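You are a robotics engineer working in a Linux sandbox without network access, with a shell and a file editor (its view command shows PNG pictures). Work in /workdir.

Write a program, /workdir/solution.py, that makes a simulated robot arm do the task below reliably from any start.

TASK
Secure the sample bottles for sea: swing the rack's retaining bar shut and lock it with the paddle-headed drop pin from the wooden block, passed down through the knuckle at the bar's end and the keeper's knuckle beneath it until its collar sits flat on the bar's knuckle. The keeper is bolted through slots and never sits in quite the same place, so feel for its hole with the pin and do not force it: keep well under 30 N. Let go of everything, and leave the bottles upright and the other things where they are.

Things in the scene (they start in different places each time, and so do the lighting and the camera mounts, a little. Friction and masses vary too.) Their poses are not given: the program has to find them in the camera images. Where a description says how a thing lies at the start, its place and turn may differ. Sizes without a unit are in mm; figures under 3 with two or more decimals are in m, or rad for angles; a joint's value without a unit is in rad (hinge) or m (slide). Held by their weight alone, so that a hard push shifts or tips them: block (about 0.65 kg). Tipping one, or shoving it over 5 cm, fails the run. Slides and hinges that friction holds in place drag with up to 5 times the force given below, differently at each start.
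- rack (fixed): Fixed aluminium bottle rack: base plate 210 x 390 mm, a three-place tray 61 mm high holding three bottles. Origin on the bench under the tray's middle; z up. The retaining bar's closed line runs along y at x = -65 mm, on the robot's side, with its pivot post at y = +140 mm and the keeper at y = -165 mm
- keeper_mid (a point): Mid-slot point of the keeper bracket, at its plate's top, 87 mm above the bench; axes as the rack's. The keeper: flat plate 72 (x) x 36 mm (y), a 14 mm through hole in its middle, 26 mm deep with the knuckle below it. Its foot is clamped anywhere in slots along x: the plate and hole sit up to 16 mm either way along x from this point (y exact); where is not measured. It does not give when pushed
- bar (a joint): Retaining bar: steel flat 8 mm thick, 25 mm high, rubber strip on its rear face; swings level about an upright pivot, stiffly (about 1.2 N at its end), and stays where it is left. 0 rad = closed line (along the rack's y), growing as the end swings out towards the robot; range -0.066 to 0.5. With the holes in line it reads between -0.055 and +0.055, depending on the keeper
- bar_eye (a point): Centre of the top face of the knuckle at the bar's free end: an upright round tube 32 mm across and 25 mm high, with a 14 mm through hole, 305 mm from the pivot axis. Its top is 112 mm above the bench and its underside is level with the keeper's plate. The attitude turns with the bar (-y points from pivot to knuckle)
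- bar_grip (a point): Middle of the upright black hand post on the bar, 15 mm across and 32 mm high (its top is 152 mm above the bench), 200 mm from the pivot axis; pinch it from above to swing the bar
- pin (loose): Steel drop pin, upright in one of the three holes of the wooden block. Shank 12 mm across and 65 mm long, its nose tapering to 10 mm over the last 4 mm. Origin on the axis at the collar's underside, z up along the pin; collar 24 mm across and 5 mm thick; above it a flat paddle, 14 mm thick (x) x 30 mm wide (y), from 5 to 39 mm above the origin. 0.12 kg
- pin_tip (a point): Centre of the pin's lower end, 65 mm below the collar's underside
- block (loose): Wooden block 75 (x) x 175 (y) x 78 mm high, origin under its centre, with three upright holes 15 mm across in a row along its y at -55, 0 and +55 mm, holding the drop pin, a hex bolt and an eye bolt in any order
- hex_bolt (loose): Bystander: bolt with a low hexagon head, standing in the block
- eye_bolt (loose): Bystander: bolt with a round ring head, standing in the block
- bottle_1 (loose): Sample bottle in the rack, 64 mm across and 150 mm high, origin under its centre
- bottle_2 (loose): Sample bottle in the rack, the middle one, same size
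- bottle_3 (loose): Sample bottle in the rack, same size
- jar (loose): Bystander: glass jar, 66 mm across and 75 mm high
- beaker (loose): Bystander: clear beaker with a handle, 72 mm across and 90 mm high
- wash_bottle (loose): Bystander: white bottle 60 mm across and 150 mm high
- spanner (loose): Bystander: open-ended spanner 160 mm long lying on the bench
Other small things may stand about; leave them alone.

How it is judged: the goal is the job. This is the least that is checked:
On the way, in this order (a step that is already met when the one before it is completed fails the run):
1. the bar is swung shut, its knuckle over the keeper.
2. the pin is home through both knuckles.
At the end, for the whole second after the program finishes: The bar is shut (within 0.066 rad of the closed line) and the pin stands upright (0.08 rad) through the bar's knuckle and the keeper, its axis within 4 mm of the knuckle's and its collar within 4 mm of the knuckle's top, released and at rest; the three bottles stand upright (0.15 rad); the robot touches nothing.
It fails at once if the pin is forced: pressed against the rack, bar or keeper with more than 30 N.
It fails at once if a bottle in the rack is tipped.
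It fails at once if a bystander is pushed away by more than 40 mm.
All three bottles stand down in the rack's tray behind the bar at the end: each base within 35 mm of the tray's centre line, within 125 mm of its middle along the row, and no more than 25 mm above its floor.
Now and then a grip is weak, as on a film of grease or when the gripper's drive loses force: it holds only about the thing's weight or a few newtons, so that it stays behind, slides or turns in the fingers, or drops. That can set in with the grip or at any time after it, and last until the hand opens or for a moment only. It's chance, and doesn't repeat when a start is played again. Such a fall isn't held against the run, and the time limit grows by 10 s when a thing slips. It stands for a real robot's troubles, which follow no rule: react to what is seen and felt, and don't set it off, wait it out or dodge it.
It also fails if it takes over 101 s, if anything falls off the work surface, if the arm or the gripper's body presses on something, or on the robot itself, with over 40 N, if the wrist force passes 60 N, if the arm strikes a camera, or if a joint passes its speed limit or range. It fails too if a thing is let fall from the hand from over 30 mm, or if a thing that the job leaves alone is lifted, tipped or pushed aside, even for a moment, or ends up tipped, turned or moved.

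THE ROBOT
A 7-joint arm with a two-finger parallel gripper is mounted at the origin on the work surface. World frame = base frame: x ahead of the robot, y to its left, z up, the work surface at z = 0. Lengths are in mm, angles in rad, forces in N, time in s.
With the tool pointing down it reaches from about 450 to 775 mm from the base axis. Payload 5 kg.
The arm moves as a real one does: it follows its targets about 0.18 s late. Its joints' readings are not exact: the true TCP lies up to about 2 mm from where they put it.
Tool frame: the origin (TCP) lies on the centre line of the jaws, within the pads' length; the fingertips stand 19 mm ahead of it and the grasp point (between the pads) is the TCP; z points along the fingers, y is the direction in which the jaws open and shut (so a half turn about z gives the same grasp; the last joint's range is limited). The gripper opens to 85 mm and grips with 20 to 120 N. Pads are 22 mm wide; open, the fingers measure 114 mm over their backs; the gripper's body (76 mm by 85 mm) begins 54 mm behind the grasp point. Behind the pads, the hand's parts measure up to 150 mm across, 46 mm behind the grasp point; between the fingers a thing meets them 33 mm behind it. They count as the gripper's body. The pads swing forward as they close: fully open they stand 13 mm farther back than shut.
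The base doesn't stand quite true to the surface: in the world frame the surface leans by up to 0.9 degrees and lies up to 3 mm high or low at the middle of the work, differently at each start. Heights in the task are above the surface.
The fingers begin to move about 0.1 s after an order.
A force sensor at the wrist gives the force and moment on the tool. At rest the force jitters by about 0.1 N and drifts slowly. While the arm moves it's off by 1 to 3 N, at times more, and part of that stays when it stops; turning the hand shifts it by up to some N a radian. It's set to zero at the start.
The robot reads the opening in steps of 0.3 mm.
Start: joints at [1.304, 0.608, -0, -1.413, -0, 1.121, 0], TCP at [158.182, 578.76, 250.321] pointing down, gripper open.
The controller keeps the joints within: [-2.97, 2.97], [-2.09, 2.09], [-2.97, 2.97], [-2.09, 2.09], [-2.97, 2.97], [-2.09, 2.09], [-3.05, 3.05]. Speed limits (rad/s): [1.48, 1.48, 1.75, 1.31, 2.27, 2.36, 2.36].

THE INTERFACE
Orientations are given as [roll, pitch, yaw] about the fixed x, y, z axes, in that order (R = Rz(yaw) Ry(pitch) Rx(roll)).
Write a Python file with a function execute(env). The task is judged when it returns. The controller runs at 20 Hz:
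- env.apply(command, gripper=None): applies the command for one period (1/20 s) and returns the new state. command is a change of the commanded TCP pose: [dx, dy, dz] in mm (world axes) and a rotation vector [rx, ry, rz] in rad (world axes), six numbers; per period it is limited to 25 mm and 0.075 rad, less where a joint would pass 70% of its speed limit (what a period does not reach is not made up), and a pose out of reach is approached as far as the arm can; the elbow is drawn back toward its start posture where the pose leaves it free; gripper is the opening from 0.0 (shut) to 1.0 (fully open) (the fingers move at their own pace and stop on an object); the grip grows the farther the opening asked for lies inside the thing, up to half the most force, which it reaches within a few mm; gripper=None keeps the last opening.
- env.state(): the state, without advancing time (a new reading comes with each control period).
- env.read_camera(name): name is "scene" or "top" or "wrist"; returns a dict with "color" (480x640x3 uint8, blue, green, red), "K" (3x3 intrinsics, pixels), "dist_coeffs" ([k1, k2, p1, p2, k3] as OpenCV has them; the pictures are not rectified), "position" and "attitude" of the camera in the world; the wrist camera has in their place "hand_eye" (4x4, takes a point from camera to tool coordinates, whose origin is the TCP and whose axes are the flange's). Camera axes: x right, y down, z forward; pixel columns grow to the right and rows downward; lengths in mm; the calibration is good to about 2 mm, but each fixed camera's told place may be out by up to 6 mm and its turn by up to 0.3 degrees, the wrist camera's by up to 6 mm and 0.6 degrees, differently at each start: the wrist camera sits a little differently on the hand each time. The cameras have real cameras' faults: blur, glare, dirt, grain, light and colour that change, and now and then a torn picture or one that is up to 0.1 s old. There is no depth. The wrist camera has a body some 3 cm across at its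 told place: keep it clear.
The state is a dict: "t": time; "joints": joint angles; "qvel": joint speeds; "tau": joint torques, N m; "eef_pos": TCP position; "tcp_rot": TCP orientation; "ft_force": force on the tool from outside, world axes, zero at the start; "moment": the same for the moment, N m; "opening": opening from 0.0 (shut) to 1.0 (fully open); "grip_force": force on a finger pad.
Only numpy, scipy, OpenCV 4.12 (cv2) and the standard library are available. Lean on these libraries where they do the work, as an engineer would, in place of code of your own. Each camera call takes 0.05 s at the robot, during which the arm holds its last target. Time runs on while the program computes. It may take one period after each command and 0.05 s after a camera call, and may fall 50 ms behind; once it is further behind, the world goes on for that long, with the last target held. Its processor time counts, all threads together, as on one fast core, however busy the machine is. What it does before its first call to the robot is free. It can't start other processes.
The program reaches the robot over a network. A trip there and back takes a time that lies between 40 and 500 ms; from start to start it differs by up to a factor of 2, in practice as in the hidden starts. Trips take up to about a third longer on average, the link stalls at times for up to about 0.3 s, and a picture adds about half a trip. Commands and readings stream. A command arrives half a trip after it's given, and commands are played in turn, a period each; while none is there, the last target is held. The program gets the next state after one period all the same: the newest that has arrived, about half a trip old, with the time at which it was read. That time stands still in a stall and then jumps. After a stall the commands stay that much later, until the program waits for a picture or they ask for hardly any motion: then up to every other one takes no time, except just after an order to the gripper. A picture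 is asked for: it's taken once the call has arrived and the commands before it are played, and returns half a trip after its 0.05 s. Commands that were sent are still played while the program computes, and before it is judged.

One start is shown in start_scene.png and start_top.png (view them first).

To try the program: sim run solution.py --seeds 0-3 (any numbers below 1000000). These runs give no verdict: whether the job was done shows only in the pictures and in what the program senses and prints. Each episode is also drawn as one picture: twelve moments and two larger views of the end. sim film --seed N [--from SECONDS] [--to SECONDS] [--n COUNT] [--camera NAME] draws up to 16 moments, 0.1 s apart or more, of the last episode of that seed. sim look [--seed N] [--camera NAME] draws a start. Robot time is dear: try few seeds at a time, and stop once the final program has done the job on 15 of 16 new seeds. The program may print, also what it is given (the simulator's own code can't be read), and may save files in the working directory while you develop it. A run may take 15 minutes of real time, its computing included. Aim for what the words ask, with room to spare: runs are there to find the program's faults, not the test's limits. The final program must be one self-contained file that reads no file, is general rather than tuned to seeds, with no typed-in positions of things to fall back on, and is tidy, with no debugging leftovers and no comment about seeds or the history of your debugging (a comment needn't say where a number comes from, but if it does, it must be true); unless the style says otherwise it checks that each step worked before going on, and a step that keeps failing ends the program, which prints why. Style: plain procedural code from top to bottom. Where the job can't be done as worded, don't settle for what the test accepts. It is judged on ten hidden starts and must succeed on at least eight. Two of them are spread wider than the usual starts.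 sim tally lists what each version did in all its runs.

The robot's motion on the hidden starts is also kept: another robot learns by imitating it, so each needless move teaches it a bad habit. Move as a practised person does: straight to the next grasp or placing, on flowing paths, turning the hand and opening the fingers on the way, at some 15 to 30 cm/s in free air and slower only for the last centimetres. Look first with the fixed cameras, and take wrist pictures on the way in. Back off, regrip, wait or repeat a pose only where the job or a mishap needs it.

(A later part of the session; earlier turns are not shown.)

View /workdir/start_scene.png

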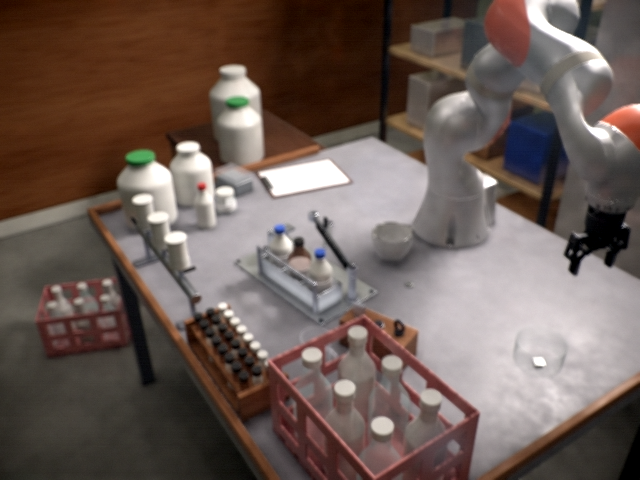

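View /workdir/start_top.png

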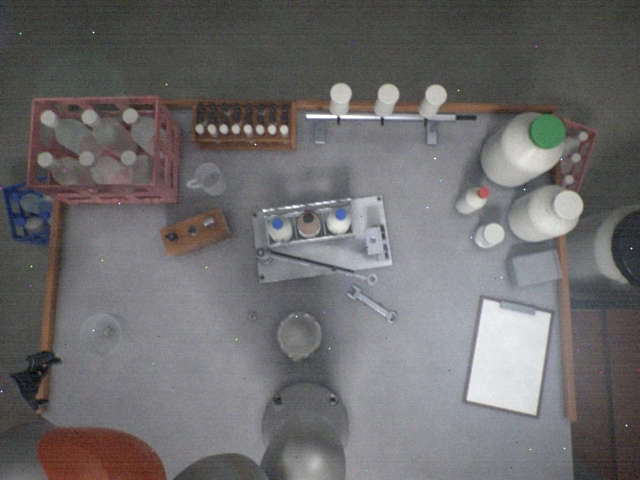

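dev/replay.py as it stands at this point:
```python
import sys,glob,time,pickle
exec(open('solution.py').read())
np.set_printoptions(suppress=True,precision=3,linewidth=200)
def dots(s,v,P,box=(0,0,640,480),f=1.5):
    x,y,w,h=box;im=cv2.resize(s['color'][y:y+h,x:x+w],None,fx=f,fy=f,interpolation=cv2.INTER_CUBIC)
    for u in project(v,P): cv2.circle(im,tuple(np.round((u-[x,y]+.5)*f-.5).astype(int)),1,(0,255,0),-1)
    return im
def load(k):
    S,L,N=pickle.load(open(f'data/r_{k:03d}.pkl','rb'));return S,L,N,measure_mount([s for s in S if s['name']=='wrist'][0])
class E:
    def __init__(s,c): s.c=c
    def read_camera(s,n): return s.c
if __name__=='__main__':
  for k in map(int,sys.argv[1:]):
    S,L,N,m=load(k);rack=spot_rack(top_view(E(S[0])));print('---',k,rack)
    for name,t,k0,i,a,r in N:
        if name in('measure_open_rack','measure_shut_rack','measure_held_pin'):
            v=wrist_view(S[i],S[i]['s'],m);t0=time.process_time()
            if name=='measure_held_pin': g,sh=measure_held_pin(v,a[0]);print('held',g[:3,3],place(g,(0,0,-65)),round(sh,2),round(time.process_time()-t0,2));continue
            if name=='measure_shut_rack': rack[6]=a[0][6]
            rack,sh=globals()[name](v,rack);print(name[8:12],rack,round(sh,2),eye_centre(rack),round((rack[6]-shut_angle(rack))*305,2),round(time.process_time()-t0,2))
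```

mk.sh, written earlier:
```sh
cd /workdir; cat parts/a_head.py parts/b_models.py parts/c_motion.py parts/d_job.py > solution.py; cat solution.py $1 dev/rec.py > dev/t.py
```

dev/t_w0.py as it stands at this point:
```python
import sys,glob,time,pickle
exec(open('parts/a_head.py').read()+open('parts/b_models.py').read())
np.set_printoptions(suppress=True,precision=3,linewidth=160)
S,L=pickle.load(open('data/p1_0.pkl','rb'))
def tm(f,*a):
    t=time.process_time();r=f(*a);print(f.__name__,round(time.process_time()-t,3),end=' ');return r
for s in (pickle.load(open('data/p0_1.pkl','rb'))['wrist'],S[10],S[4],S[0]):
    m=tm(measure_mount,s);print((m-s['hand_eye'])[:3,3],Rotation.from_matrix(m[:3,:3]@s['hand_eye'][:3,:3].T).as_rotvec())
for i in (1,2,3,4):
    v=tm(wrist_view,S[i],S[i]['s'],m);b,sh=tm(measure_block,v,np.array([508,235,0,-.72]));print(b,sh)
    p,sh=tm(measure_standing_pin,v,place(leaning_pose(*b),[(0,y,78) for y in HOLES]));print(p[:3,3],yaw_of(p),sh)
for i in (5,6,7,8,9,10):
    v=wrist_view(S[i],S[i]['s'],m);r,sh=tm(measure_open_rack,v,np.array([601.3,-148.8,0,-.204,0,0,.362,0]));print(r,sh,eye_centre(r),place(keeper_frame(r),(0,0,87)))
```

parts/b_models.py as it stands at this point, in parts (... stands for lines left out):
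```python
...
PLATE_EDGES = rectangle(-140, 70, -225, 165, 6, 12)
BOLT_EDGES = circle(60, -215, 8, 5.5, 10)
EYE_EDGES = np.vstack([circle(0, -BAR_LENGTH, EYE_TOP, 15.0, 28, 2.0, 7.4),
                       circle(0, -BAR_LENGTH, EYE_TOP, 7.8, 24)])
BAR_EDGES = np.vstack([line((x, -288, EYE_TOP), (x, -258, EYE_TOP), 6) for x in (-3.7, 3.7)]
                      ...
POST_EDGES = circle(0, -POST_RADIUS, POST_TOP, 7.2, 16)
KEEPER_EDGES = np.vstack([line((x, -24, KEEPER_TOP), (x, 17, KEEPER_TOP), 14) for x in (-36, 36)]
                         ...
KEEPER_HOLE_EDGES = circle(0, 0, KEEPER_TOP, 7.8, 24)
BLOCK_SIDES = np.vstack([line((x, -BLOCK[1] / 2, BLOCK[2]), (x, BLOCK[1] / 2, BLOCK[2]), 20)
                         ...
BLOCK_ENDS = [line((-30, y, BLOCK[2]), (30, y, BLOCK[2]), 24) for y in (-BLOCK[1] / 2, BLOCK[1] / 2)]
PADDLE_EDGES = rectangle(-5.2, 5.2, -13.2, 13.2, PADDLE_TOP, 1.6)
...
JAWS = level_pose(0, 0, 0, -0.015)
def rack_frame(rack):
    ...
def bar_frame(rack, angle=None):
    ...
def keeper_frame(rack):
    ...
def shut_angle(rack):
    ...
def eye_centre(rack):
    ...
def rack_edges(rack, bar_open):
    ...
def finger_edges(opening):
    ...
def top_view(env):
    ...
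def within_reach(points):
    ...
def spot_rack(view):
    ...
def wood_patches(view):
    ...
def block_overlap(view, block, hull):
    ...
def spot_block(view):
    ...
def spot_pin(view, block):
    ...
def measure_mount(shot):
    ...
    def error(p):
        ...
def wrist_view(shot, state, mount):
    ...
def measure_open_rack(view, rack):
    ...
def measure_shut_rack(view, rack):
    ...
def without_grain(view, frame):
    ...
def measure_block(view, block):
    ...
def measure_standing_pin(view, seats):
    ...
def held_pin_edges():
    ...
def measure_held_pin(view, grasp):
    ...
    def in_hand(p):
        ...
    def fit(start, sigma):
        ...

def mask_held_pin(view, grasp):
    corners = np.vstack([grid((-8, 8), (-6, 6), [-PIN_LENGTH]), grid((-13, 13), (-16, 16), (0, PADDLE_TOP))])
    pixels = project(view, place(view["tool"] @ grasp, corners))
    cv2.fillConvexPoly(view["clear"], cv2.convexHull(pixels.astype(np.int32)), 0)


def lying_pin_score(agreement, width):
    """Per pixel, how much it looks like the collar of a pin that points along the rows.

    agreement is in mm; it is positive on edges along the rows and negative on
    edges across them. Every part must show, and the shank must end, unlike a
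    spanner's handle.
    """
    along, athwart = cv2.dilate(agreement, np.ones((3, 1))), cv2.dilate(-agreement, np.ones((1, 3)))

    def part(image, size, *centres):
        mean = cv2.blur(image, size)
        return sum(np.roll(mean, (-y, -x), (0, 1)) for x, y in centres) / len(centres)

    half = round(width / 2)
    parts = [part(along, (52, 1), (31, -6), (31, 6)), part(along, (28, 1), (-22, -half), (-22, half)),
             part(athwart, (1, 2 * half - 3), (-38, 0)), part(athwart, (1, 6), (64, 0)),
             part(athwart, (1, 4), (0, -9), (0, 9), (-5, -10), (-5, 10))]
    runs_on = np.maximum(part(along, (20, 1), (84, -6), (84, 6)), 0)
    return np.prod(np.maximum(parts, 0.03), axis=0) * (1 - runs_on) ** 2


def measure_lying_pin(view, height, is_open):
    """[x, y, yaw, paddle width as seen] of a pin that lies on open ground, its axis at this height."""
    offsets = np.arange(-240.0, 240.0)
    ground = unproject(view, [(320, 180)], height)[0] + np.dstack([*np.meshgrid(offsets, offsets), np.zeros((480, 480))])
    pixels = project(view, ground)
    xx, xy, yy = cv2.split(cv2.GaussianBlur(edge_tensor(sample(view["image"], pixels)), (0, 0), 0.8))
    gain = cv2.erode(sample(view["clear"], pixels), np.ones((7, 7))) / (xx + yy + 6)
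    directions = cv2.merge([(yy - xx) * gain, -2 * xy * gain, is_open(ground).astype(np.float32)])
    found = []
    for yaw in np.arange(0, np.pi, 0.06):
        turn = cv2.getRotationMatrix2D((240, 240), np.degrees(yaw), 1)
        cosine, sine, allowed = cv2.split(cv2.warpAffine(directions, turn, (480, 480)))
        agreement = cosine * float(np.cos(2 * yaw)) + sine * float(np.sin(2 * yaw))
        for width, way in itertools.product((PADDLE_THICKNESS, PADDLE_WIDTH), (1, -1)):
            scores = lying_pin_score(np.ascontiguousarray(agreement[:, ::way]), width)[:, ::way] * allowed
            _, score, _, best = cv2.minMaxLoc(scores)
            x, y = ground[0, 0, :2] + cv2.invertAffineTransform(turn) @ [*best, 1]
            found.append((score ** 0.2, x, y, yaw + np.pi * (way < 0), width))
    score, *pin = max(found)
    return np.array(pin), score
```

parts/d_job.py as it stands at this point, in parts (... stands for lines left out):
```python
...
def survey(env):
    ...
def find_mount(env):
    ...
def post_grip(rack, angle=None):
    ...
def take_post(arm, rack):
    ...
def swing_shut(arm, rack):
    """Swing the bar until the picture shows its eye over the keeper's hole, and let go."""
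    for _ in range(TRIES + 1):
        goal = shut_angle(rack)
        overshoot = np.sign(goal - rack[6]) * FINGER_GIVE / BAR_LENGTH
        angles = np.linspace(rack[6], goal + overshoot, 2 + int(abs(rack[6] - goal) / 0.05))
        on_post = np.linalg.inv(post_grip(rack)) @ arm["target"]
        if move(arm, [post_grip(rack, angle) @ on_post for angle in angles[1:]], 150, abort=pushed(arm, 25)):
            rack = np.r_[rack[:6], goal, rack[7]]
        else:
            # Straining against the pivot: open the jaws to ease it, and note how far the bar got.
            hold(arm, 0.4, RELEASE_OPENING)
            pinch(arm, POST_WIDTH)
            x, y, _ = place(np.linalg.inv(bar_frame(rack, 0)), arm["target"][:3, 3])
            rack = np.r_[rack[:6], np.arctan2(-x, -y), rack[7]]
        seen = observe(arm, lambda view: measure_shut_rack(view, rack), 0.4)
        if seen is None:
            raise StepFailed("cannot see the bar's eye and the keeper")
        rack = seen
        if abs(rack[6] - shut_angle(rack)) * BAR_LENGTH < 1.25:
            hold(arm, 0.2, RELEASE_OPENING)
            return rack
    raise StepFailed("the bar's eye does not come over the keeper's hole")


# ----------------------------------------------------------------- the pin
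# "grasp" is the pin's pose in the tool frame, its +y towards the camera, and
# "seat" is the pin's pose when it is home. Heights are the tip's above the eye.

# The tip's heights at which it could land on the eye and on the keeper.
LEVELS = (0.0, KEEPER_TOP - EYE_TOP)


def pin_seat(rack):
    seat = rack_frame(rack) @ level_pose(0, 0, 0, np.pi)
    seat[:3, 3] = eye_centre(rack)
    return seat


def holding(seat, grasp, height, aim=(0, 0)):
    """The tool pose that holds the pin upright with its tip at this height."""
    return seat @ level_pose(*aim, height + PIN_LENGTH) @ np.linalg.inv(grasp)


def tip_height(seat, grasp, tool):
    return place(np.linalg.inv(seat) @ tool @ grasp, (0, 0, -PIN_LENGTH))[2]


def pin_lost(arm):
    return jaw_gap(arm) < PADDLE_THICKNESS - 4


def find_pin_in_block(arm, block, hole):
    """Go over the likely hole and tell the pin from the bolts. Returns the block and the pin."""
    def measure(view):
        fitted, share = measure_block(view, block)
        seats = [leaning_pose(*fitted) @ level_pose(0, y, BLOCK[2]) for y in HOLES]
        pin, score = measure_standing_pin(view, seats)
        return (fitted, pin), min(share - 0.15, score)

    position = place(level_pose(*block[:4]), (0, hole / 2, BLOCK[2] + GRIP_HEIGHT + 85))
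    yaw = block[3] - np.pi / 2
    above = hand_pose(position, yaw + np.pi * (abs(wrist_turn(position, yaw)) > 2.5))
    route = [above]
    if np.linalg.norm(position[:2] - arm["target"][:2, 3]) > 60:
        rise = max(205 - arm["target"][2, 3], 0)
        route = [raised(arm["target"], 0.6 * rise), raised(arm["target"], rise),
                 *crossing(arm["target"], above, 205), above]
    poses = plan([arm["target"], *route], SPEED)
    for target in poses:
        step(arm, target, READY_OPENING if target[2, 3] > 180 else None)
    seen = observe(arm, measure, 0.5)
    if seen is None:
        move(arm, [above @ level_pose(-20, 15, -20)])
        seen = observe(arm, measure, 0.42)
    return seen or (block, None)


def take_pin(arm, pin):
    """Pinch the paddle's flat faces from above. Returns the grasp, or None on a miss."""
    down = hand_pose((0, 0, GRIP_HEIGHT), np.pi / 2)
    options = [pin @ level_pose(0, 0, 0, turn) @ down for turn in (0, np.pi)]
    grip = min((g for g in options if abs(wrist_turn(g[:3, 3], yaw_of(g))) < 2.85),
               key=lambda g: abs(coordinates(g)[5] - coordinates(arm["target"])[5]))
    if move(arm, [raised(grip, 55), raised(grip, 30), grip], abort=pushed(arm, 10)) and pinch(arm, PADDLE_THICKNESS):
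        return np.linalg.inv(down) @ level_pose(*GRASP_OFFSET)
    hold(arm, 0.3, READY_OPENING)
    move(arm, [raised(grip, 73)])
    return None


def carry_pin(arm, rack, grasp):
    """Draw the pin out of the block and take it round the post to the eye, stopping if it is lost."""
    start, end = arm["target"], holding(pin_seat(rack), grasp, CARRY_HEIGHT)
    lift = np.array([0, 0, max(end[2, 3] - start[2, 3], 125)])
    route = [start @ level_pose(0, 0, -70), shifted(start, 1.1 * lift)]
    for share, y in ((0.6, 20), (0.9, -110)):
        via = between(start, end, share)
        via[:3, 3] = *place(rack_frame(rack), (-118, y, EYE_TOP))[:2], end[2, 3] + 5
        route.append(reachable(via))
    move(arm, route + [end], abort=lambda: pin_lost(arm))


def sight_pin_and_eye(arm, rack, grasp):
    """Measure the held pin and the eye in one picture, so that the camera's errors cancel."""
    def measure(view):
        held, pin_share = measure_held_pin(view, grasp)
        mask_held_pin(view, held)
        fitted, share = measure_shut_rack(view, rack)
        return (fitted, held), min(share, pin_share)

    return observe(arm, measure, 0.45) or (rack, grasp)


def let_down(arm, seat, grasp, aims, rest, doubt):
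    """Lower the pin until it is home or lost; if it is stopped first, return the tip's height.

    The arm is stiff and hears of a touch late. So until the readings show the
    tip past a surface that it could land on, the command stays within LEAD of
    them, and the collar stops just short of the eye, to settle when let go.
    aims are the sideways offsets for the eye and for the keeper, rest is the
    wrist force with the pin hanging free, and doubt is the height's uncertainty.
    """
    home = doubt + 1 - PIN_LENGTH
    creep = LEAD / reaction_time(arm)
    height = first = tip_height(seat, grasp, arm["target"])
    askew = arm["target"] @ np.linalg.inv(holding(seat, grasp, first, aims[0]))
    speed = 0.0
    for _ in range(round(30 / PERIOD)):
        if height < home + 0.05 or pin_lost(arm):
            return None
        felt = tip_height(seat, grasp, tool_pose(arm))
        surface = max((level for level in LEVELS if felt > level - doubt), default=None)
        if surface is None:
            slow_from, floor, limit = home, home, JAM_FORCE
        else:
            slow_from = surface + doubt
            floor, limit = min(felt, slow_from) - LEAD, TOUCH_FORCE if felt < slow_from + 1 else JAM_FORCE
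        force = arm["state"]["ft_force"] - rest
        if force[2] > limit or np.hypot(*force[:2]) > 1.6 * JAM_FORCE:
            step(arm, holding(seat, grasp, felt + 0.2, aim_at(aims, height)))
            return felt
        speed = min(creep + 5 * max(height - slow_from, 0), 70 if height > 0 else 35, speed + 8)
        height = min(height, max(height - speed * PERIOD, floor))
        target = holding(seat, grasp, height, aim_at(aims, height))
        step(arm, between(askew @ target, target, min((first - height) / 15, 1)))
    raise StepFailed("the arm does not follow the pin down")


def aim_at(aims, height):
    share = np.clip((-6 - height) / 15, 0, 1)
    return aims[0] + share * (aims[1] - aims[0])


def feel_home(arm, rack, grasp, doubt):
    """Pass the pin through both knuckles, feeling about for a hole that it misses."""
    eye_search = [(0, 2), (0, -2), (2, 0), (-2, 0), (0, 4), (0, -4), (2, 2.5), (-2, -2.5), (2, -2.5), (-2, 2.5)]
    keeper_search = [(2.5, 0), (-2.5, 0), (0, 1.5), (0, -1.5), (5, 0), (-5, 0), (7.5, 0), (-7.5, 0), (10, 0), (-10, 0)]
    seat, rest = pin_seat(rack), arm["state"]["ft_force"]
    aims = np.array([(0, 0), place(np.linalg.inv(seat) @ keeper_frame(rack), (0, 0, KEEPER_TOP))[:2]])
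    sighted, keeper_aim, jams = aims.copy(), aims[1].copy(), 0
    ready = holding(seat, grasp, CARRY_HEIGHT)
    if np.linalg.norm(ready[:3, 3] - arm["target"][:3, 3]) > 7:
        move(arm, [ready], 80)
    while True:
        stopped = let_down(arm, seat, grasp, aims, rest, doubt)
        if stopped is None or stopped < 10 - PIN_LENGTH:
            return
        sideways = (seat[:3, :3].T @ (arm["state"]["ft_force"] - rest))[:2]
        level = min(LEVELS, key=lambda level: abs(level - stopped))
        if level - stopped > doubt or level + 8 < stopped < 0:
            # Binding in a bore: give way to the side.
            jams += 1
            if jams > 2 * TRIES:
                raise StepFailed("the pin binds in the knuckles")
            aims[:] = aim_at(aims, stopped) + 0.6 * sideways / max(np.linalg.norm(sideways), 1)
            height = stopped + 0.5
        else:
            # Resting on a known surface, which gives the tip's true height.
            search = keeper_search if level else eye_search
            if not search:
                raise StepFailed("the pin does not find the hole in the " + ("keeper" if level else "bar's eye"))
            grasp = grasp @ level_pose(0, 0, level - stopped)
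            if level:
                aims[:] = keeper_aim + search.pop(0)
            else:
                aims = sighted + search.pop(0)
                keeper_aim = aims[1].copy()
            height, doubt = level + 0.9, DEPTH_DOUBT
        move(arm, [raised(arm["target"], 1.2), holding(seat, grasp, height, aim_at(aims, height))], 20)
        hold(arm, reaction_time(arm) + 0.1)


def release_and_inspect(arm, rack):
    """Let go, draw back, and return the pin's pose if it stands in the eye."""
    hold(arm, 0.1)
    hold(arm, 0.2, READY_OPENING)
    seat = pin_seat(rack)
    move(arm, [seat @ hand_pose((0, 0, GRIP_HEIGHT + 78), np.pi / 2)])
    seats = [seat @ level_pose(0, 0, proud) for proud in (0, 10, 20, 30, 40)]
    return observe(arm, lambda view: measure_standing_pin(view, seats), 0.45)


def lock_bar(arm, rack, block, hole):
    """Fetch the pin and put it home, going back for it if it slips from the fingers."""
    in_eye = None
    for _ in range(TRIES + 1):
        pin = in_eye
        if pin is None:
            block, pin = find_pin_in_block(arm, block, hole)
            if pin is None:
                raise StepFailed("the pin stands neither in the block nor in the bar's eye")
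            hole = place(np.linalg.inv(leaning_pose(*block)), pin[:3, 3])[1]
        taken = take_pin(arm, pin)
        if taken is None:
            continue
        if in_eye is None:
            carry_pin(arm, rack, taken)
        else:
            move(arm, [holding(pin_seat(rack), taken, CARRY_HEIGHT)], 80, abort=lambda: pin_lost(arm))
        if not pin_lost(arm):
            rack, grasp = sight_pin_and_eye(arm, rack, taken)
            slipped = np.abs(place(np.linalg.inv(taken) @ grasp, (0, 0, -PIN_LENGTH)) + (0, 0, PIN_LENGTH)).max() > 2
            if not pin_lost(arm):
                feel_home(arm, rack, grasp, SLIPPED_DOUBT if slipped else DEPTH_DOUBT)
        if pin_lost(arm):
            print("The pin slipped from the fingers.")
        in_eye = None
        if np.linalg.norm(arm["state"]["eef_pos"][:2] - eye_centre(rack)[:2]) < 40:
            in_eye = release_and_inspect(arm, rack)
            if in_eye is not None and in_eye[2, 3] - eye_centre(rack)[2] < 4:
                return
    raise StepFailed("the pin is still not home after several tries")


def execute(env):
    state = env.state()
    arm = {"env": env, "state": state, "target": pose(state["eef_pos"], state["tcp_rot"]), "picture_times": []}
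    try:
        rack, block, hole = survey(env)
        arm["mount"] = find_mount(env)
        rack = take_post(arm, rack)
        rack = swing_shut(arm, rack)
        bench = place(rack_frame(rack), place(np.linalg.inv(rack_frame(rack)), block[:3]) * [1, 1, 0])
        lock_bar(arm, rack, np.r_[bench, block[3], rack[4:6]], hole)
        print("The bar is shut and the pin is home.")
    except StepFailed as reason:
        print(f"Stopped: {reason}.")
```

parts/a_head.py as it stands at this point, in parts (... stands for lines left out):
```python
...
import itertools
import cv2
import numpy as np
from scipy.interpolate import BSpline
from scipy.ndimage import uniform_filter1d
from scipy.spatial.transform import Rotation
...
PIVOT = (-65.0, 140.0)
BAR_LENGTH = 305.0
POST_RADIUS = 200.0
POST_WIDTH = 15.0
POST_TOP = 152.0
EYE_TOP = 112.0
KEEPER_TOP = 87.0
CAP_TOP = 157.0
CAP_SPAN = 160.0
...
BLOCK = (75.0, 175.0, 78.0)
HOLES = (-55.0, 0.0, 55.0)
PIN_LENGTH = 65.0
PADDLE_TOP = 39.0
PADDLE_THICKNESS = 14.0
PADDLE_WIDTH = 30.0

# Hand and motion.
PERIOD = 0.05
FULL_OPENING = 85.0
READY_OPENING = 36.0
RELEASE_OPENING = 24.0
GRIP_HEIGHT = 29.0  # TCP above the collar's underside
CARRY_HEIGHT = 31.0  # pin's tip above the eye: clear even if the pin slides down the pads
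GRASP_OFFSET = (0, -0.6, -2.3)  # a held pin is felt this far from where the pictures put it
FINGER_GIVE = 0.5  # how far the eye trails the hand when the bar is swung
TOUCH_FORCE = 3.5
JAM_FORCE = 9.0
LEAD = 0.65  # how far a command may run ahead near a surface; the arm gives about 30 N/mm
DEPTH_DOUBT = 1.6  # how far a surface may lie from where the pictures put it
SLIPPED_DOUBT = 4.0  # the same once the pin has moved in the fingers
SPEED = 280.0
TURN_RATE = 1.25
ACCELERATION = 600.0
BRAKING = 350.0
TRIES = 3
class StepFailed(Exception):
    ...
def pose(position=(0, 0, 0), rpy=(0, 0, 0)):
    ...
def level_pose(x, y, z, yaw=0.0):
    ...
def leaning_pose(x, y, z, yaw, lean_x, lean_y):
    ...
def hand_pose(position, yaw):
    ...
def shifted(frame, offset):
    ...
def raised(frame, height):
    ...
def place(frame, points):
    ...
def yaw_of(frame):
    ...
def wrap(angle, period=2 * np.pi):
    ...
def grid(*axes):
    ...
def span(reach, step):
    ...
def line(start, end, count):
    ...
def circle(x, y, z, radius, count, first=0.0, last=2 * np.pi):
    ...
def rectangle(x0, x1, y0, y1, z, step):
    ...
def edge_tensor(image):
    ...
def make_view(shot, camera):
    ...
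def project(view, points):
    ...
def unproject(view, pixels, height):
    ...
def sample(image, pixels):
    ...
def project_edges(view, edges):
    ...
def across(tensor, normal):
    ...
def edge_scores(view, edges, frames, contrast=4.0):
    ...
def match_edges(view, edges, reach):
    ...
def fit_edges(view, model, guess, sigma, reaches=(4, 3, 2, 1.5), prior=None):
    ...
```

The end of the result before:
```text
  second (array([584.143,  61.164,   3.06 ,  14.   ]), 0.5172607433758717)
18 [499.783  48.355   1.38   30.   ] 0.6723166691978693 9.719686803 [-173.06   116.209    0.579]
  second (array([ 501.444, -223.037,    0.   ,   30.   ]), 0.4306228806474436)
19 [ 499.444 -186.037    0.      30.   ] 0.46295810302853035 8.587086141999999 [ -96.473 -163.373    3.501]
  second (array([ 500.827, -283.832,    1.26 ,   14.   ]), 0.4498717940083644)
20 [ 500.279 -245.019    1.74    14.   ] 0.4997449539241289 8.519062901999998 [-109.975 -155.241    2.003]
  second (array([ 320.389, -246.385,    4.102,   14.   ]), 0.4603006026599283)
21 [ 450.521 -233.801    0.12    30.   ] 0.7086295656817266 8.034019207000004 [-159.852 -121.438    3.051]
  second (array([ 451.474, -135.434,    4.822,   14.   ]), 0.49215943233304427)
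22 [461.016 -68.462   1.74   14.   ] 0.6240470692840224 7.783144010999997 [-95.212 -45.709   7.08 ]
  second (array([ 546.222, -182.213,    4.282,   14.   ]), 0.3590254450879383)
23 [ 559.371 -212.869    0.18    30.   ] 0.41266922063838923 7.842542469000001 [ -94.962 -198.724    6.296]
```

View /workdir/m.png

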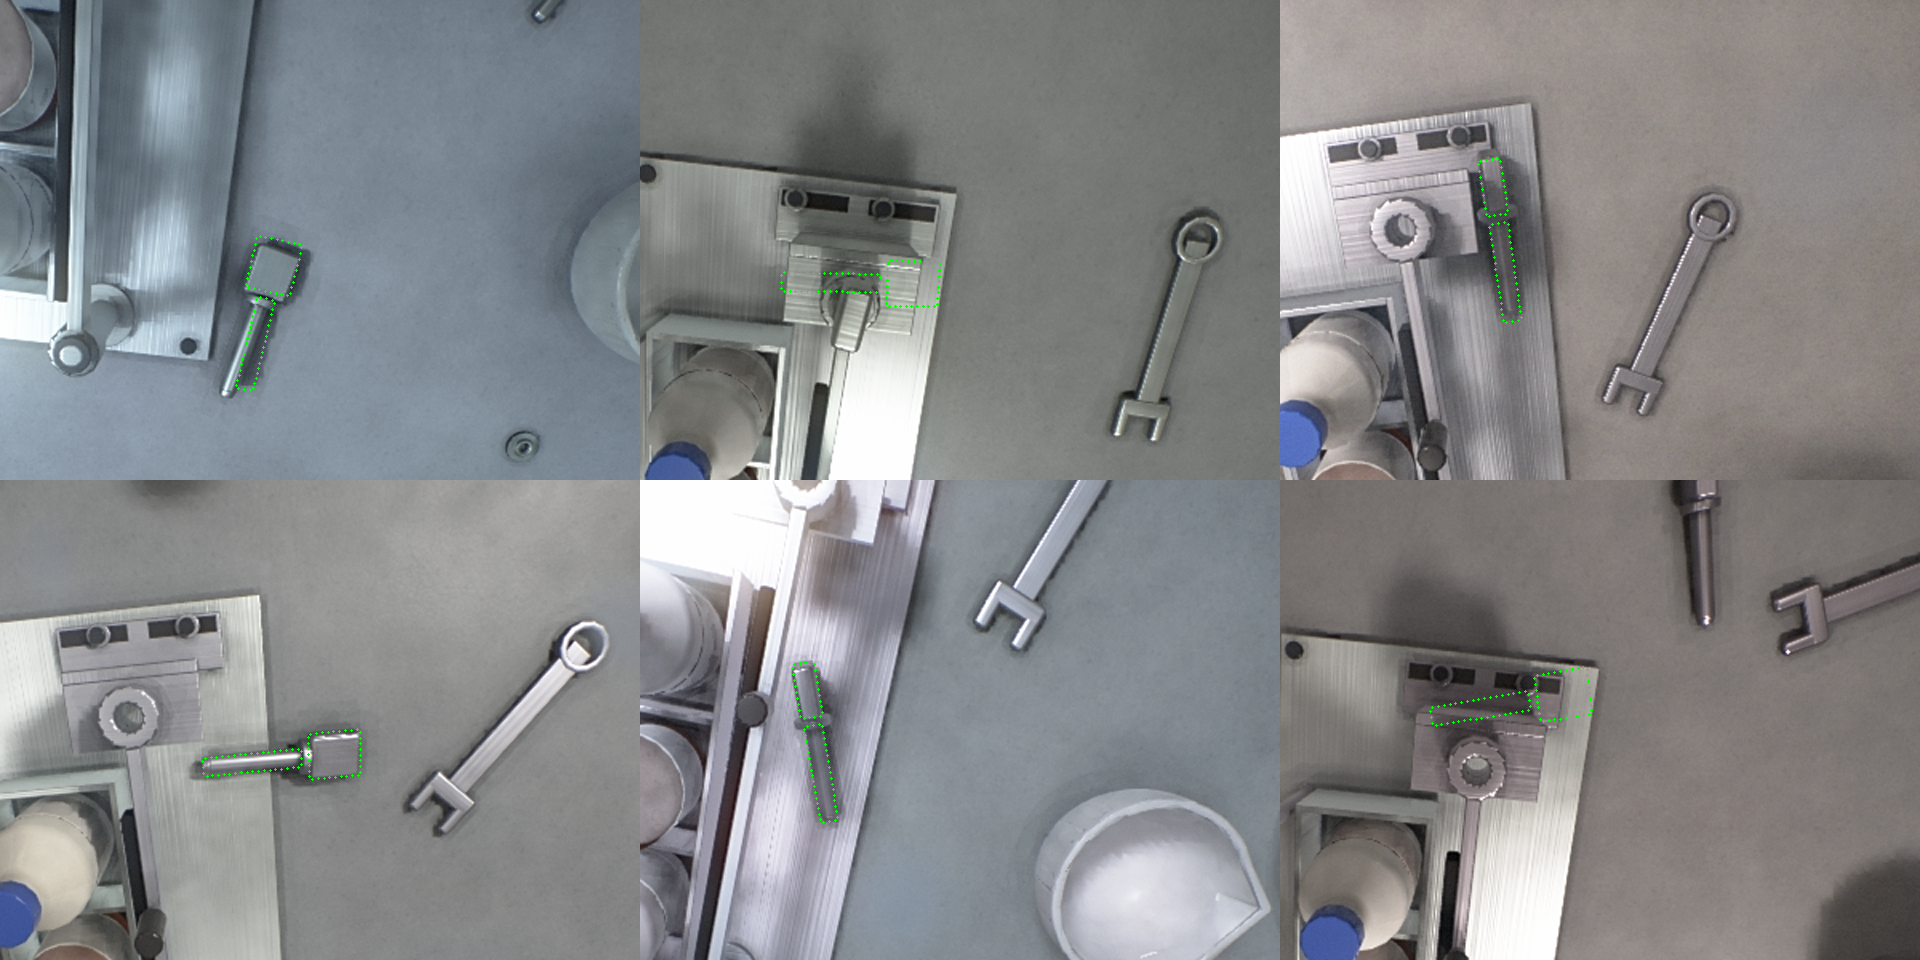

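```bash
cd /workdir; python3 - <<'E'
s=open('parts/b_models.py').read()
a=s.index('def measure_lying_pin')
s=s[:a]+'''def measure_lying_pin(view, centre, reach, yaws, allowed):
    """[x, y, yaw, paddle width as seen] of a pin lying about centre, at the allowed places."""
    offsets = np.arange(-reach, reach, dtype=float)
    ground = centre + np.dstack([*np.meshgrid(offsets, offsets), np.zeros((2 * reach, 2 * reach))])
    pixels = project(view, ground)
    xx, xy, yy = cv2.split(cv2.GaussianBlur(edge_tensor(sample(view["image"], pixels)), (0, 0), 0.8))
    gain = cv2.erode(sample(view["clear"], pixels), np.ones((7, 7))) / (xx + yy + 16)
    directions = cv2.merge([(yy - xx) * gain, -2 * xy * gain, allowed(ground).astype(np.float32)])
    found = []
    for yaw in yaws:
        turn = cv2.getRotationMatrix2D((reach, reach), np.degrees(yaw), 1)
        cosine, sine, mask = cv2.split(cv2.warpAffine(directions, turn, (2 * reach, 2 * reach)))
        agreement = cosine * float(np.cos(2 * yaw)) + sine * float(np.sin(2 * yaw))
        for way in (1, -1):
            for width, scores in lying_pin_scores(np.ascontiguousarray(agreement[:, ::way])):
                _, score, _, best = cv2.minMaxLoc(scores[:, ::way] * mask)
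                x, y = ground[0, 0, :2] + cv2.invertAffineTransform(turn) @ [*best, 1]
                found.append((score ** 0.2, x, y, yaw + np.pi * (way < 0), width))
    score, *pin = max(found)
    return np.array(pin), score


def measure_slanting_pin(view, grasp):
    """The pose in the tool frame of a pin that was picked up lying, and so is held at a slant."""
    view = dict(view, clear=np.ones_like(view["clear"]))
    edges = np.vstack([line((x, 0, -60), (x, 0, -20), 12) for x in (-6, 6)]
                      + [circle(0, 0, -PIN_LENGTH, 5, 12, 0.5, np.pi - 0.5)]
                      + [circle(0, 0, 0.5, 12, 8, first, first + 0.8) for first in (0.1, np.pi - 0.9)])

    def in_hand(p):
        return grasp @ pose(p[:3] + [0, 0, 22], (p[3], p[4], 0)) @ level_pose(0, 0, -22)

    trials = grid([0], span(3, 1.5), span(7, 1), span(0.24, 0.02), [0])
    scores = edge_scores(view, edges, view["tool"] @ np.array([in_hand(p) for p in trials]))
    start = trials[(scores - 0.01 * np.abs(trials[:, 1])).argmax()]
    params, share = fit_edges(view, lambda p: place(view["tool"] @ in_hand(p), edges), start,
                              [1, 1.5, 3, 0.1, 0.01], (3, 2, 1.5), prior=np.zeros(5))
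    return in_hand(params), share


'''
a=s.index('def lying_pin_score');b=s.index('def measure_lying_pin')
s=s[:a]+'''def lying_pin_scores(agreement):
    """For each way the paddle can lie, how much each pixel looks like a lying pin's collar.

    agreement has 1 mm pixels; it is positive on edges along the rows, which is
    the way the pin points, and negative on edges across them. Every part must
    show, and the shank must end, unlike a spanner's handle.
    """
    along, athwart = cv2.dilate(agreement, np.ones((3, 1))), cv2.dilate(-agreement, np.ones((1, 3)))

    def part(image, size, *centres):
        mean = cv2.blur(image, size)
        return np.maximum(sum(np.roll(mean, (-y, -x), (0, 1)) for x, y in centres) / len(centres), 0.03)

    shank = part(along, (52, 1), (31, -6), (31, 6)) * (1 - part(along, (20, 1), (84, -6), (84, 6))) ** 2
    shank *= part(athwart, (1, 6), (64, 0)) * part(athwart, (1, 4), (0, -9), (0, 9), (-5, -10), (-5, 10))
    for width in (PADDLE_THICKNESS, PADDLE_WIDTH):
        half = round(width / 2)
        yield width, shank * part(along, (28, 1), (-22, -half), (-22, half)) * part(athwart, (1, 2 * half - 3), (-38, 0))


'''+s[b:]
open('parts/b_models.py','w').write(s)

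s=open('parts/d_job.py').read()
a=s.index('# ----------------------------------------------------------------- the pin');b=s.index('def execute')
s=s[:a]+'''# ----------------------------------------------------------------- the pin
# "grasp" is the pin's pose in the tool frame, its +y towards the camera, and
# "seat" is the pin's pose when it is home. Heights are the tip's above the seat.

def pin_seat(rack):
    seat = rack_frame(rack) @ level_pose(0, 0, 0, np.pi)
    seat[:3, 3] = eye_centre(rack)
    return seat


def holding(seat, grasp, height, aim=(0, 0)):
    """The tool pose that holds the pin upright with its tip at this height."""
    return seat @ level_pose(*aim, height + PIN_LENGTH) @ np.linalg.inv(grasp)


def tip_height(seat, grasp, tool):
    return place(np.linalg.inv(seat) @ tool @ grasp, (0, 0, -PIN_LENGTH))[2]


def pin_lost(arm):
    return jaw_gap(arm) < PADDLE_THICKNESS - 4


def grip_changed(arm, before):
    """A slipping pin shows as a change in the pad force or in the jaws' gap."""
    now = arm["state"]
    return abs(now["grip_force"] - before["grip_force"]) > 8 or abs(now["opening"] - before["opening"]) > 0.005


def hand_is_over(arm, point):
    return np.linalg.norm(arm["state"]["eef_pos"][:2] - point[:2]) < 60


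def find_pin_in_block(arm, block, hole):
    """Go over the likely hole and tell the pin from the bolts. Returns the block and the pin, if seen."""
    def measure(view):
        fitted, share = measure_block(view, block)
        seats = [leaning_pose(*fitted) @ level_pose(0, y, BLOCK[2]) for y in HOLES]
        pin, score = measure_standing_pin(view, seats)
        return (fitted, pin), min(share - 0.15, score)

    position = place(leaning_pose(*block), (0, hole / 2, BLOCK[2] + GRIP_HEIGHT + 85))
    yaw = block[3] - np.pi / 2
    above = hand_pose(position, yaw + np.pi * (abs(wrist_turn(position, yaw)) > 2.5))
    start, route = arm["target"], [above]
    if not hand_is_over(arm, position):
        rise = max(TRAVEL_HEIGHT - start[2, 3], 0)
        route = [raised(start, 0.6 * rise), raised(start, rise), *crossing(start, above, start[2, 3] + rise), above]
    for target in plan([start, *route], SPEED):
        step(arm, target, READY_OPENING if target[2, 3] > TRAVEL_HEIGHT - 25 else None)
    seen = observe(arm, measure, 0.5)
    if seen is None:
        move(arm, [above @ level_pose(-20, 15, -20)])
        seen = observe(arm, measure, 0.42)
    return seen or (block, None)


def take_pin(arm, pin):
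    """Pinch the paddle's flat faces from above. Returns the grasp, or None on a miss."""
    down = hand_pose((0, 0, GRIP_HEIGHT), np.pi / 2)
    options = [pin @ level_pose(0, 0, 0, turn) @ down for turn in (0, np.pi)]
    grip = min((g for g in options if abs(wrist_turn(g[:3, 3], yaw_of(g))) < 2.85),
               key=lambda g: abs(coordinates(g)[5] - coordinates(arm["target"])[5]))
    if move(arm, [raised(grip, 55), raised(grip, 30), grip], abort=pushed(arm, 10)) and pinch(arm, PADDLE_THICKNESS):
        return np.linalg.inv(down) @ level_pose(*GRASP_OFFSET)
    hold(arm, 0.3, READY_OPENING)
    move(arm, [raised(grip, 80)])
    return None


def carry_pin(arm, rack, grasp):
    """Draw the pin up and take it round the post to the eye, stopping if it is lost."""
    start, end = arm["target"], holding(pin_seat(rack), grasp, CARRY_HEIGHT)
    route = []
    if not hand_is_over(arm, eye_centre(rack)):
        route = [start @ level_pose(0, 0, -70), raised(start, 1.1 * max(end[2, 3] - start[2, 3], 125))]
        for share, x, y in ((0.6, -140, 20), (0.9, -130, -110)):
            via = between(start, end, share)
            via[:3, 3] = *place(rack_frame(rack), (x, y, EYE_TOP))[:2], end[2, 3] + 5
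            route.append(reachable(via))
    move(arm, route + [end], abort=lambda: pin_lost(arm))


def aim_at(aims, height):
    """The sideways offset that leads from the upper hole's aim to the lower one's."""
    return aims[0] + np.clip((-6 - height) / 15, 0, 1) * (aims[1] - aims[0])


def let_down(arm, seat, grasp, aims, levels, doubt, free):
    """Lower the pin until it is home or slips; if it is stopped first, return the tip's height.

    The arm is stiff and hears of a touch late. So until the readings show the
    tip past one of the levels that it could land on, the command stays within
    LEAD of them, and the collar stops just short of its seat, to settle when let
    go. doubt is the height's uncertainty and free the state with the pin hanging free.
    """
    home = doubt + 1 - PIN_LENGTH
    creep = LEAD / reaction_time(arm)
    height = first = tip_height(seat, grasp, arm["target"])
    askew = arm["target"] @ np.linalg.inv(holding(seat, grasp, first, aim_at(aims, first)))
    speed = 0.0
    for _ in range(round(40 / PERIOD)):
        if height < home + 0.05 or grip_changed(arm, free):
            return None
        felt = tip_height(seat, grasp, tool_pose(arm))
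        surface = max((level for level in levels if felt > level - doubt), default=None)
        if surface is None:
            slow_from, floor, limit = home, home, JAM_FORCE
        else:
            slow_from = surface + doubt
            floor, limit = min(felt, slow_from) - LEAD, TOUCH_FORCE if felt < slow_from + 1 else JAM_FORCE
        force = arm["state"]["ft_force"] - free["ft_force"]
        if force[2] > limit or np.hypot(*force[:2]) > 1.6 * JAM_FORCE:
            step(arm, holding(seat, grasp, felt + 0.2, aim_at(aims, height)))
            return felt
        speed = min(creep + 5 * max(height - slow_from, 0), 70 if height > 0 else 35, speed + 8)
        height = min(height, max(height - speed * PERIOD, floor))
        target = holding(seat, grasp, height, aim_at(aims, height))
        step(arm, between(askew @ target, target, min((first - height) / 15, 1)))
    raise StepFailed("the arm does not follow the pin down")


def feel_home(arm, seat, grasp, lower_hole, levels, doubt):
    """Pass the pin down to its seat, feeling about for a hole that it misses.

    True if it can be let go, False if it slipped while still too high for that.
    """
    around = [(0, 2), (0, -2), (2.5, 0), (-2.5, 0), (0, 4.5), (0, -4.5), (2.5, 3), (-2.5, -3), (2.5, -3), (-2.5, 3),
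              (0, 7), (0, -7)]
    along_slot = [(side * x, 0) for x in range(3, 18, 3) for side in (1, -1)]
    sighted = np.array([(0, 0), lower_hole], float)
    aims, slot_aim, jams, free = sighted.copy(), sighted[1], 0, arm["state"]
    ready = holding(seat, grasp, CARRY_HEIGHT)
    if np.linalg.norm(ready[:3, 3] - arm["target"][:3, 3]) > 7:
        move(arm, [ready], 80)
    while True:
        stopped = let_down(arm, seat, grasp, aims, levels, doubt, free)
        if stopped is None:
            return tip_height(seat, grasp, arm["target"]) < 24 - PIN_LENGTH
        if stopped < 10 - PIN_LENGTH:
            return True
        level = min(levels, key=lambda level: abs(level - stopped))
        if level - stopped > doubt or level + 8 < stopped < 0:
            # Binding in a bore: give way to the side.
            jams += 1
            if jams > 2 * TRIES:
                raise StepFailed("the pin binds in its hole")
            sideways = (seat[:3, :3].T @ (arm["state"]["ft_force"] - free["ft_force"]))[:2]
            aims[:] = aim_at(aims, stopped) + 0.6 * sideways / max(np.linalg.norm(sideways), 1)
            height = stopped + 0.5
        else:
            # Resting on a known surface, which gives the tip's true height.
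            if not (along_slot if level else around):
                raise StepFailed("the pin does not find " + ("the keeper's hole" if level else "its hole"))
            grasp = grasp @ level_pose(0, 0, level - stopped)
            if level:
                aims[:] = slot_aim + along_slot.pop(0)
            else:
                aims = sighted + around.pop(0)
                slot_aim = aims[1].copy()
            height, doubt = level + 0.9, DEPTH_DOUBT
        move(arm, [raised(arm["target"], 1.2), holding(seat, grasp, height, aim_at(aims, height))], 20)
        hold(arm, reaction_time(arm) + 0.1)


def insert_pin(arm, rack, taken):
    """Sight the pin and the eye in one picture, so that the camera's errors cancel, and put it home."""
    def measure(view):
        held, pin_share = measure_held_pin(view, grasp)
        mask_held_pin(view, held)
        fitted, share = measure_shut_rack(view, rack)
        return (fitted, held), min(share, pin_share)

    grasp = taken
    for _ in range(TRIES):
        if pin_lost(arm):
            break
        rack, grasp = observe(arm, measure, 0.45) or (rack, grasp)
        if pin_lost(arm):
            break
        seat, tip = pin_seat(rack), (0, 0, -PIN_LENGTH)
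        keeper = place(np.linalg.inv(seat) @ keeper_frame(rack), (0, 0, KEEPER_TOP))[:2]
        doubt = SLIPPED_DOUBT if np.abs(place(grasp, tip) - place(taken, tip)).max() > 2 else DEPTH_DOUBT
        if feel_home(arm, seat, grasp, keeper, (0, KEEPER_TOP - EYE_TOP), doubt):
            break
        hold(arm, 0.3)
        move(arm, [holding(seat, grasp, CARRY_HEIGHT)], 80, abort=lambda: pin_lost(arm))
    return rack


def release_and_inspect(arm, rack):
    """Let go and draw back. Returns the rack, and the pin's pose if it stands in the eye."""
    def measure(view):
        fitted, _ = measure_shut_rack(view, rack)
        seats = [pin_seat(fitted) @ level_pose(0, 0, proud) for proud in (0, 10, 20, 30, 40)]
        pin, score = measure_standing_pin(view, seats)
        return (fitted, pin), score

    hold(arm, 0.1)
    hold(arm, 0.2, READY_OPENING)
    move(arm, [pin_seat(rack) @ hand_pose((0, 0, GRIP_HEIGHT + 78), np.pi / 2)])
    return observe(arm, measure, 0.42) or (rack, None)


# ------------------------------------------------------------ a fallen pin

def ground_height(rack, block, point):
    """Height of the bench, or of the rack's plate, under a point."""
    x, y, _ = place(np.linalg.inv(rack_frame(rack)), (*point[:2], rack[2]))
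    on_plate = -140 < x < 70 and -225 < y < 165
    by_rack = place(rack_frame(rack), (x, y, 0))[2]
    by_block = block[2] + by_rack - place(rack_frame(rack), (*place(np.linalg.inv(rack_frame(rack)), block[:3])[:2], 0))[2]
    return (by_rack + by_block) / 2 + 6 * on_plate


def in_the_way(rack, block, points):
    """Which of the points lie inside the rack's fittings, the bottles or the block."""
    boxes = [(rack_frame(rack), (-86, -185, 80), (-36, 165, 122)), (rack_frame(rack), (-86, -72, 80), (-44, -48, 157)),
             (rack_frame(rack), (-88, 118, 0), (-42, 162, 122)), (rack_frame(rack), (-48, -128, 0), (60, 128, 162)),
             (keeper_frame(rack), (-42, -55, 0), (42, 23, 92)),
             (leaning_pose(*block), (-42, -92, 0), (42, 92, 83)), (leaning_pose(*block), (-22, -77, 0), (22, 77, 125))]
    inside = np.zeros(points.shape[:-1], bool)
    for frame, low, high in boxes:
        local = place(np.linalg.inv(frame), points)
        inside |= ((local > low) & (local < high)).all(-1)
    return inside


def hand_points(opening):
    """Points that fill the fingers, the hand, the camera and the wrist, in the tool frame."""
    half = opening / 2
    parts = [((-11, half, -20), (11, half + 15, 19)), ((-20, 0, -60), (20, half + 38, -25)),
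             ((-38, 0, -150), (38, 43, -54)), ((66, 0, -141), (104, 30, -107)), ((-65, 0, -330), (65, 65, -160))]
    points = np.vstack([grid(*np.linspace(low, high, 7).T) for low, high in parts])
    return np.vstack([points, points * [1, -1, 1]])


def arm_can_reach(tool):
    """Whether the elbow and the wrist joints stay in range with the tool at this pose."""
    wrist = place(tool, (0, 0, -280)) - (0, 0, 360)
    distance = np.linalg.norm(wrist)
    if not 425 < distance < 800:
        return False
    forearm = np.arccos(wrist[2] / distance) + np.arccos((400 ** 2 + distance ** 2 - 420 ** 2) / (800 * distance))
    turn = pose(rpy=(0, forearm, np.arctan2(wrist[1], wrist[0]))).T @ tool @ level_pose(0, 0, 0, np.pi)
    _, bend, last = Rotation.from_matrix(turn[:3, :3]).as_euler("ZYZ")
    return 0.2 < bend < 2.0 and abs(last) < 2.85 and abs(wrist_turn(tool[:3, 3], yaw_of(tool))) < 3.0


def find_lying_pin(arm, rack, block):
    """Search about the place where the pin was lost. Returns [x, y, yaw, paddle width as seen]."""
    def is_open(points):
        return ~in_the_way(rack, block, points + [0, 0, 70])

    def look_over(point, yaw, height, reach, yaws):
        centre = np.r_[point[:2], ground_height(rack, block, point) + 14]
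        above = reachable(hand_pose((*centre[:2], height), yaw) @ level_pose(-50, 0, 0))
        move(arm, [raised(arm["target"], max(height - arm["target"][2, 3], 0)), above], opening=FULL_OPENING)
        hold(arm, 0.5)
        return measure_lying_pin(look(arm), centre, reach, yaws, is_open)

    lost_at = arm["state"]["eef_pos"]
    for ahead in (0, 170, -170):
        point = lost_at - ahead * rack_frame(rack)[:3, 1]
        pin, score = look_over(point, rack[3] - np.pi / 2, 270, 200, np.arange(0, np.pi, 0.08))
        if score > 0.33:
            middle = place(level_pose(*pin[:2], 0, pin[2]), (13, 0, 0))
            yaw = pin[2] + np.pi * (abs(wrist_turn(middle, pin[2])) > 2.8)
            pin, score = look_over(middle, yaw, 200, 110, pin[2] + span(0.24, 0.02))
            if score > 0.48:
                return pin
    raise StepFailed("the pin has fallen and cannot be seen")


def take_lying_pin(arm, rack, block, lying):
    """Pinch the paddle with the hand leaning over its end. Returns the grasp, or None on a miss."""
    x, y, yaw, width = lying
    opening = width + 16
    pin = pose((x, y, 0), (np.pi / 2, 0, yaw - np.pi / 2))
    ground = ground_height(rack, block, place(pin, (0, 0, 22)))
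    pin[2, 3] = ground + (12 if width == PADDLE_WIDTH else 15)
    for lean in (0.8, 0.65, 0.5, 0.35):
        grip = pose(place(pin, (0, 0, 30)), (np.pi, -lean, yaw))
        grip[2, 3] = ground + 4.5 + 19 * np.cos(lean) + 11 * np.sin(lean)
        route = [raised(grip @ level_pose(0, 0, -70), 70), grip @ level_pose(0, 0, -70), grip @ level_pose(0, 0, -30), grip]
        if all(arm_can_reach(tool) and not in_the_way(rack, block, place(tool, hand_points(opening))).any()
               for tool in route):
            break
    else:
        raise StepFailed("the pin has fallen where the hand cannot get at it")
    route.insert(0, raised(route[0], max(TRAVEL_HEIGHT - route[0][2, 3], 0)))
    move(arm, route[:-1], opening=opening)
    hold(arm, 0.3)
    if move(arm, [grip], 40, abort=pushed(arm, 6)) and pinch(arm, width):
        return np.linalg.inv(grip) @ pin
    hold(arm, 0.3, opening)
    move(arm, route[-2::-1])
    return None


def stand_pin_in_block(arm, rack, block, hole):
    """Pick up the fallen pin and stand it in its hole again, to be taken from there as before."""
    grasp = take_lying_pin(arm, rack, block, find_lying_pin(arm, rack, block))
    if grasp is None:
        return
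    # The hand leans away from the rack, along the arm's swing.
    seat = leaning_pose(*block) @ level_pose(0, hole, BLOCK[2])
    seat = seat @ level_pose(0, 0, 0, np.arctan2(seat[1, 3], seat[0, 3]) + np.pi - yaw_of(seat))
    start, end = arm["target"], holding(seat @ level_pose(0, 0, 0, np.pi), grasp, CARRY_HEIGHT)
    seat = seat @ level_pose(0, 0, 0, np.pi)
    drawn = start @ level_pose(0, 0, -50)
    route = [raised(start, 15), drawn, raised(drawn, 280 - drawn[2, 3]), raised(end, 70), end]
    if not move(arm, route, 200, abort=lambda: pin_lost(arm)):
        return
    grasp = observe(arm, lambda view: measure_slanting_pin(view, grasp), 0.4)
    if grasp is None:
        raise StepFailed("cannot see how the fallen pin sits in the fingers")
    if not feel_home(arm, seat, grasp, (0, 0), (0,), SLIPPED_DOUBT) and not pin_lost(arm):
        raise StepFailed("the fallen pin slipped again over the block")
    hold(arm, 0.4, jaw_gap(arm) + 16)
    drawn = arm["target"] @ level_pose(0, 0, -50)
    move(arm, [drawn, raised(drawn, TRAVEL_HEIGHT + 10 - drawn[2, 3])])


# ----------------------------------------------------------------- the job

def lock_bar(arm, rack, block, hole):
    """Fetch the pin and put it home, going back for it if it slips from the fingers."""
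    pin, fallen = None, False
    for attempt in range(2 * TRIES):
        if pin is None:
            if fallen:
                stand_pin_in_block(arm, rack, block, hole)
            block, pin = find_pin_in_block(arm, block, hole)
            if pin is None:
                if attempt == 0:
                    raise StepFailed("cannot see the pin in the block")
                fallen = True
                continue
            hole = min(HOLES, key=lambda y: np.linalg.norm(place(leaning_pose(*block), (0, y, BLOCK[2])) - pin[:3, 3]))
        grasp = take_pin(arm, pin)
        if grasp is not None:
            carry_pin(arm, rack, grasp)
            rack = insert_pin(arm, rack, grasp)
            if pin_lost(arm):
                print("The pin slipped from the fingers.")
        if hand_is_over(arm, eye_centre(rack)):
            rack, pin = release_and_inspect(arm, rack)
            if pin is not None and pin[2, 3] - eye_centre(rack)[2] < 4:
                return
            fallen = pin is None
        else:
            pin, fallen = None, not hand_is_over(arm, pin[:3, 3])
    raise StepFailed("the pin is still not home after several tries")


'''+s[b:]
s=s.replace('''    seat = seat @ level_pose(0, 0, 0, np.arctan2(seat[1, 3], seat[0, 3]) + np.pi - yaw_of(seat))
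    start, end = arm["target"], holding(seat @ level_pose(0, 0, 0, np.pi), grasp, CARRY_HEIGHT)
    seat = seat @ level_pose(0, 0, 0, np.pi)
''','''    seat = seat @ level_pose(0, 0, 0, np.arctan2(seat[1, 3], seat[0, 3]) - yaw_of(seat))
    start, end = arm["target"], holding(seat, grasp, CARRY_HEIGHT)
''')
open('parts/d_job.py','w').write(s)
s=open('parts/a_head.py').read()
s=s.replace("GRIP_HEIGHT =","TRAVEL_HEIGHT = 205.0  # TCP height at which the fingers clear the bottles\nGRIP_HEIGHT =",1)
open('parts/a_head.py','w').write(s)
E
sh dev/mk.sh; cat > dev/t7.py <<'E'
import sys;sys.path.insert(0,'dev')
from replay import *
# geometry sanity
yaw=1.3;pin=pose((500,50,12),(np.pi/2,0,yaw-np.pi/2));print('tip',place(pin,(0,0,-65)),'pin y',pin[:3,1])
grip=pose(place(pin,(0,0,30)),(np.pi,-.8,yaw));print('tool z',grip[:3,2],'tool x',grip[:3,0]);g=np.linalg.inv(grip)@pin;print(g)
seat=level_pose(500,300,78,np.arctan2(300,500));e=holding(seat,g,31);print(e,coordinates(e),arm_can_reach(e),arm_can_reach(grip),arm_can_reach(hand_pose((158,579,250),1.304)))
for y in np.arange(-3,3.1,.5): print(y,[arm_can_reach(pose((480,0,26),(np.pi,-l,y))) for l in (.8,.65,.5,.35)])
for k in range(18,24):
    S,L,N,m=load(k);s=[s for s in S if s['name']=='wrist'][-1];rack=[n[5][0] for n in N if n[0]=='measure_shut_rack'][-1];block=[n[5][0] for n in N if n[0]=='measure_block'][-1]
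    v=wrist_view(s,s['s'],m);t0=time.process_time();c=unproject(v,[(320,170)],rack[2]+16)[0]
    print(k,measure_lying_pin(v,c,200,np.arange(0,np.pi,.08),lambda p:~in_the_way(rack,block,p+[0,0,70])),time.process_time()-t0)
E
OMP_NUM_THREADS=1 python3 dev/t7.py
```

```text
tip [517.387 112.631  12.   ] pin y [0. 0. 1.]
tool z [ 0.192  0.691 -0.697] tool x [0.186 0.671 0.717]
[[ 0.     0.717 -0.697 20.901]
 [ 1.     0.     0.     0.   ]
 [ 0.    -0.697 -0.717 21.521]
 [ 0.     0.     0.     1.   ]]
[[ -0.369   0.857   0.358 500.   ]
 [  0.615   0.514  -0.597 300.   ]
 [ -0.697   0.     -0.717 204.   ]
 [  0.      0.      0.      1.   ]] [500.    300.    204.      3.142   0.771   2.111] True True True
-3.0 [np.False_, np.False_, np.False_, np.False_]
-2.5 [np.True_, np.True_, np.True_, np.True_]
-2.0 [np.True_, np.True_, np.True_, np.True_]
-1.5 [np.True_, np.True_, np.True_, np.True_]
-1.0 [np.False_, np.True_, np.True_, np.True_]
-0.5 [False, False, False, False]
0.0 [False, False, False, False]
0.5 [False, False, False, False]
1.0 [np.False_, np.True_, np.True_, np.True_]
1.5 [np.True_, np.True_, np.True_, np.True_]
2.0 [np.True_, np.True_, np.True_, np.True_]
2.5 [np.True_, np.True_, np.True_, np.True_]
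3.0 [np.False_, np.False_, np.False_, np.False_]
18 (array([499.256,  48.053,   1.44 ,  30.   ]), 0.6149315289748668) 1.438116048
19 (array([ 574.414, -196.827,    4.662,   30.   ]), 0.4373702774070352) 1.2457152890000005
20 (array([ 500.129, -244.884,    1.76 ,   14.   ]), 0.4645848283268993) 1.3808625169999997
21 (array([ 450.687, -232.453,    0.08 ,   30.   ]), 0.6201335846709348) 1.3149078789999997
22 (array([460.618, -67.783,   1.76 ,  14.   ]), 0.5891184831296766) 1.3498132100000007
23 (array([ 632.313, -206.938,    1.28 ,   30.   ]), 0.3974995889006468) 1.2562653719999997
```

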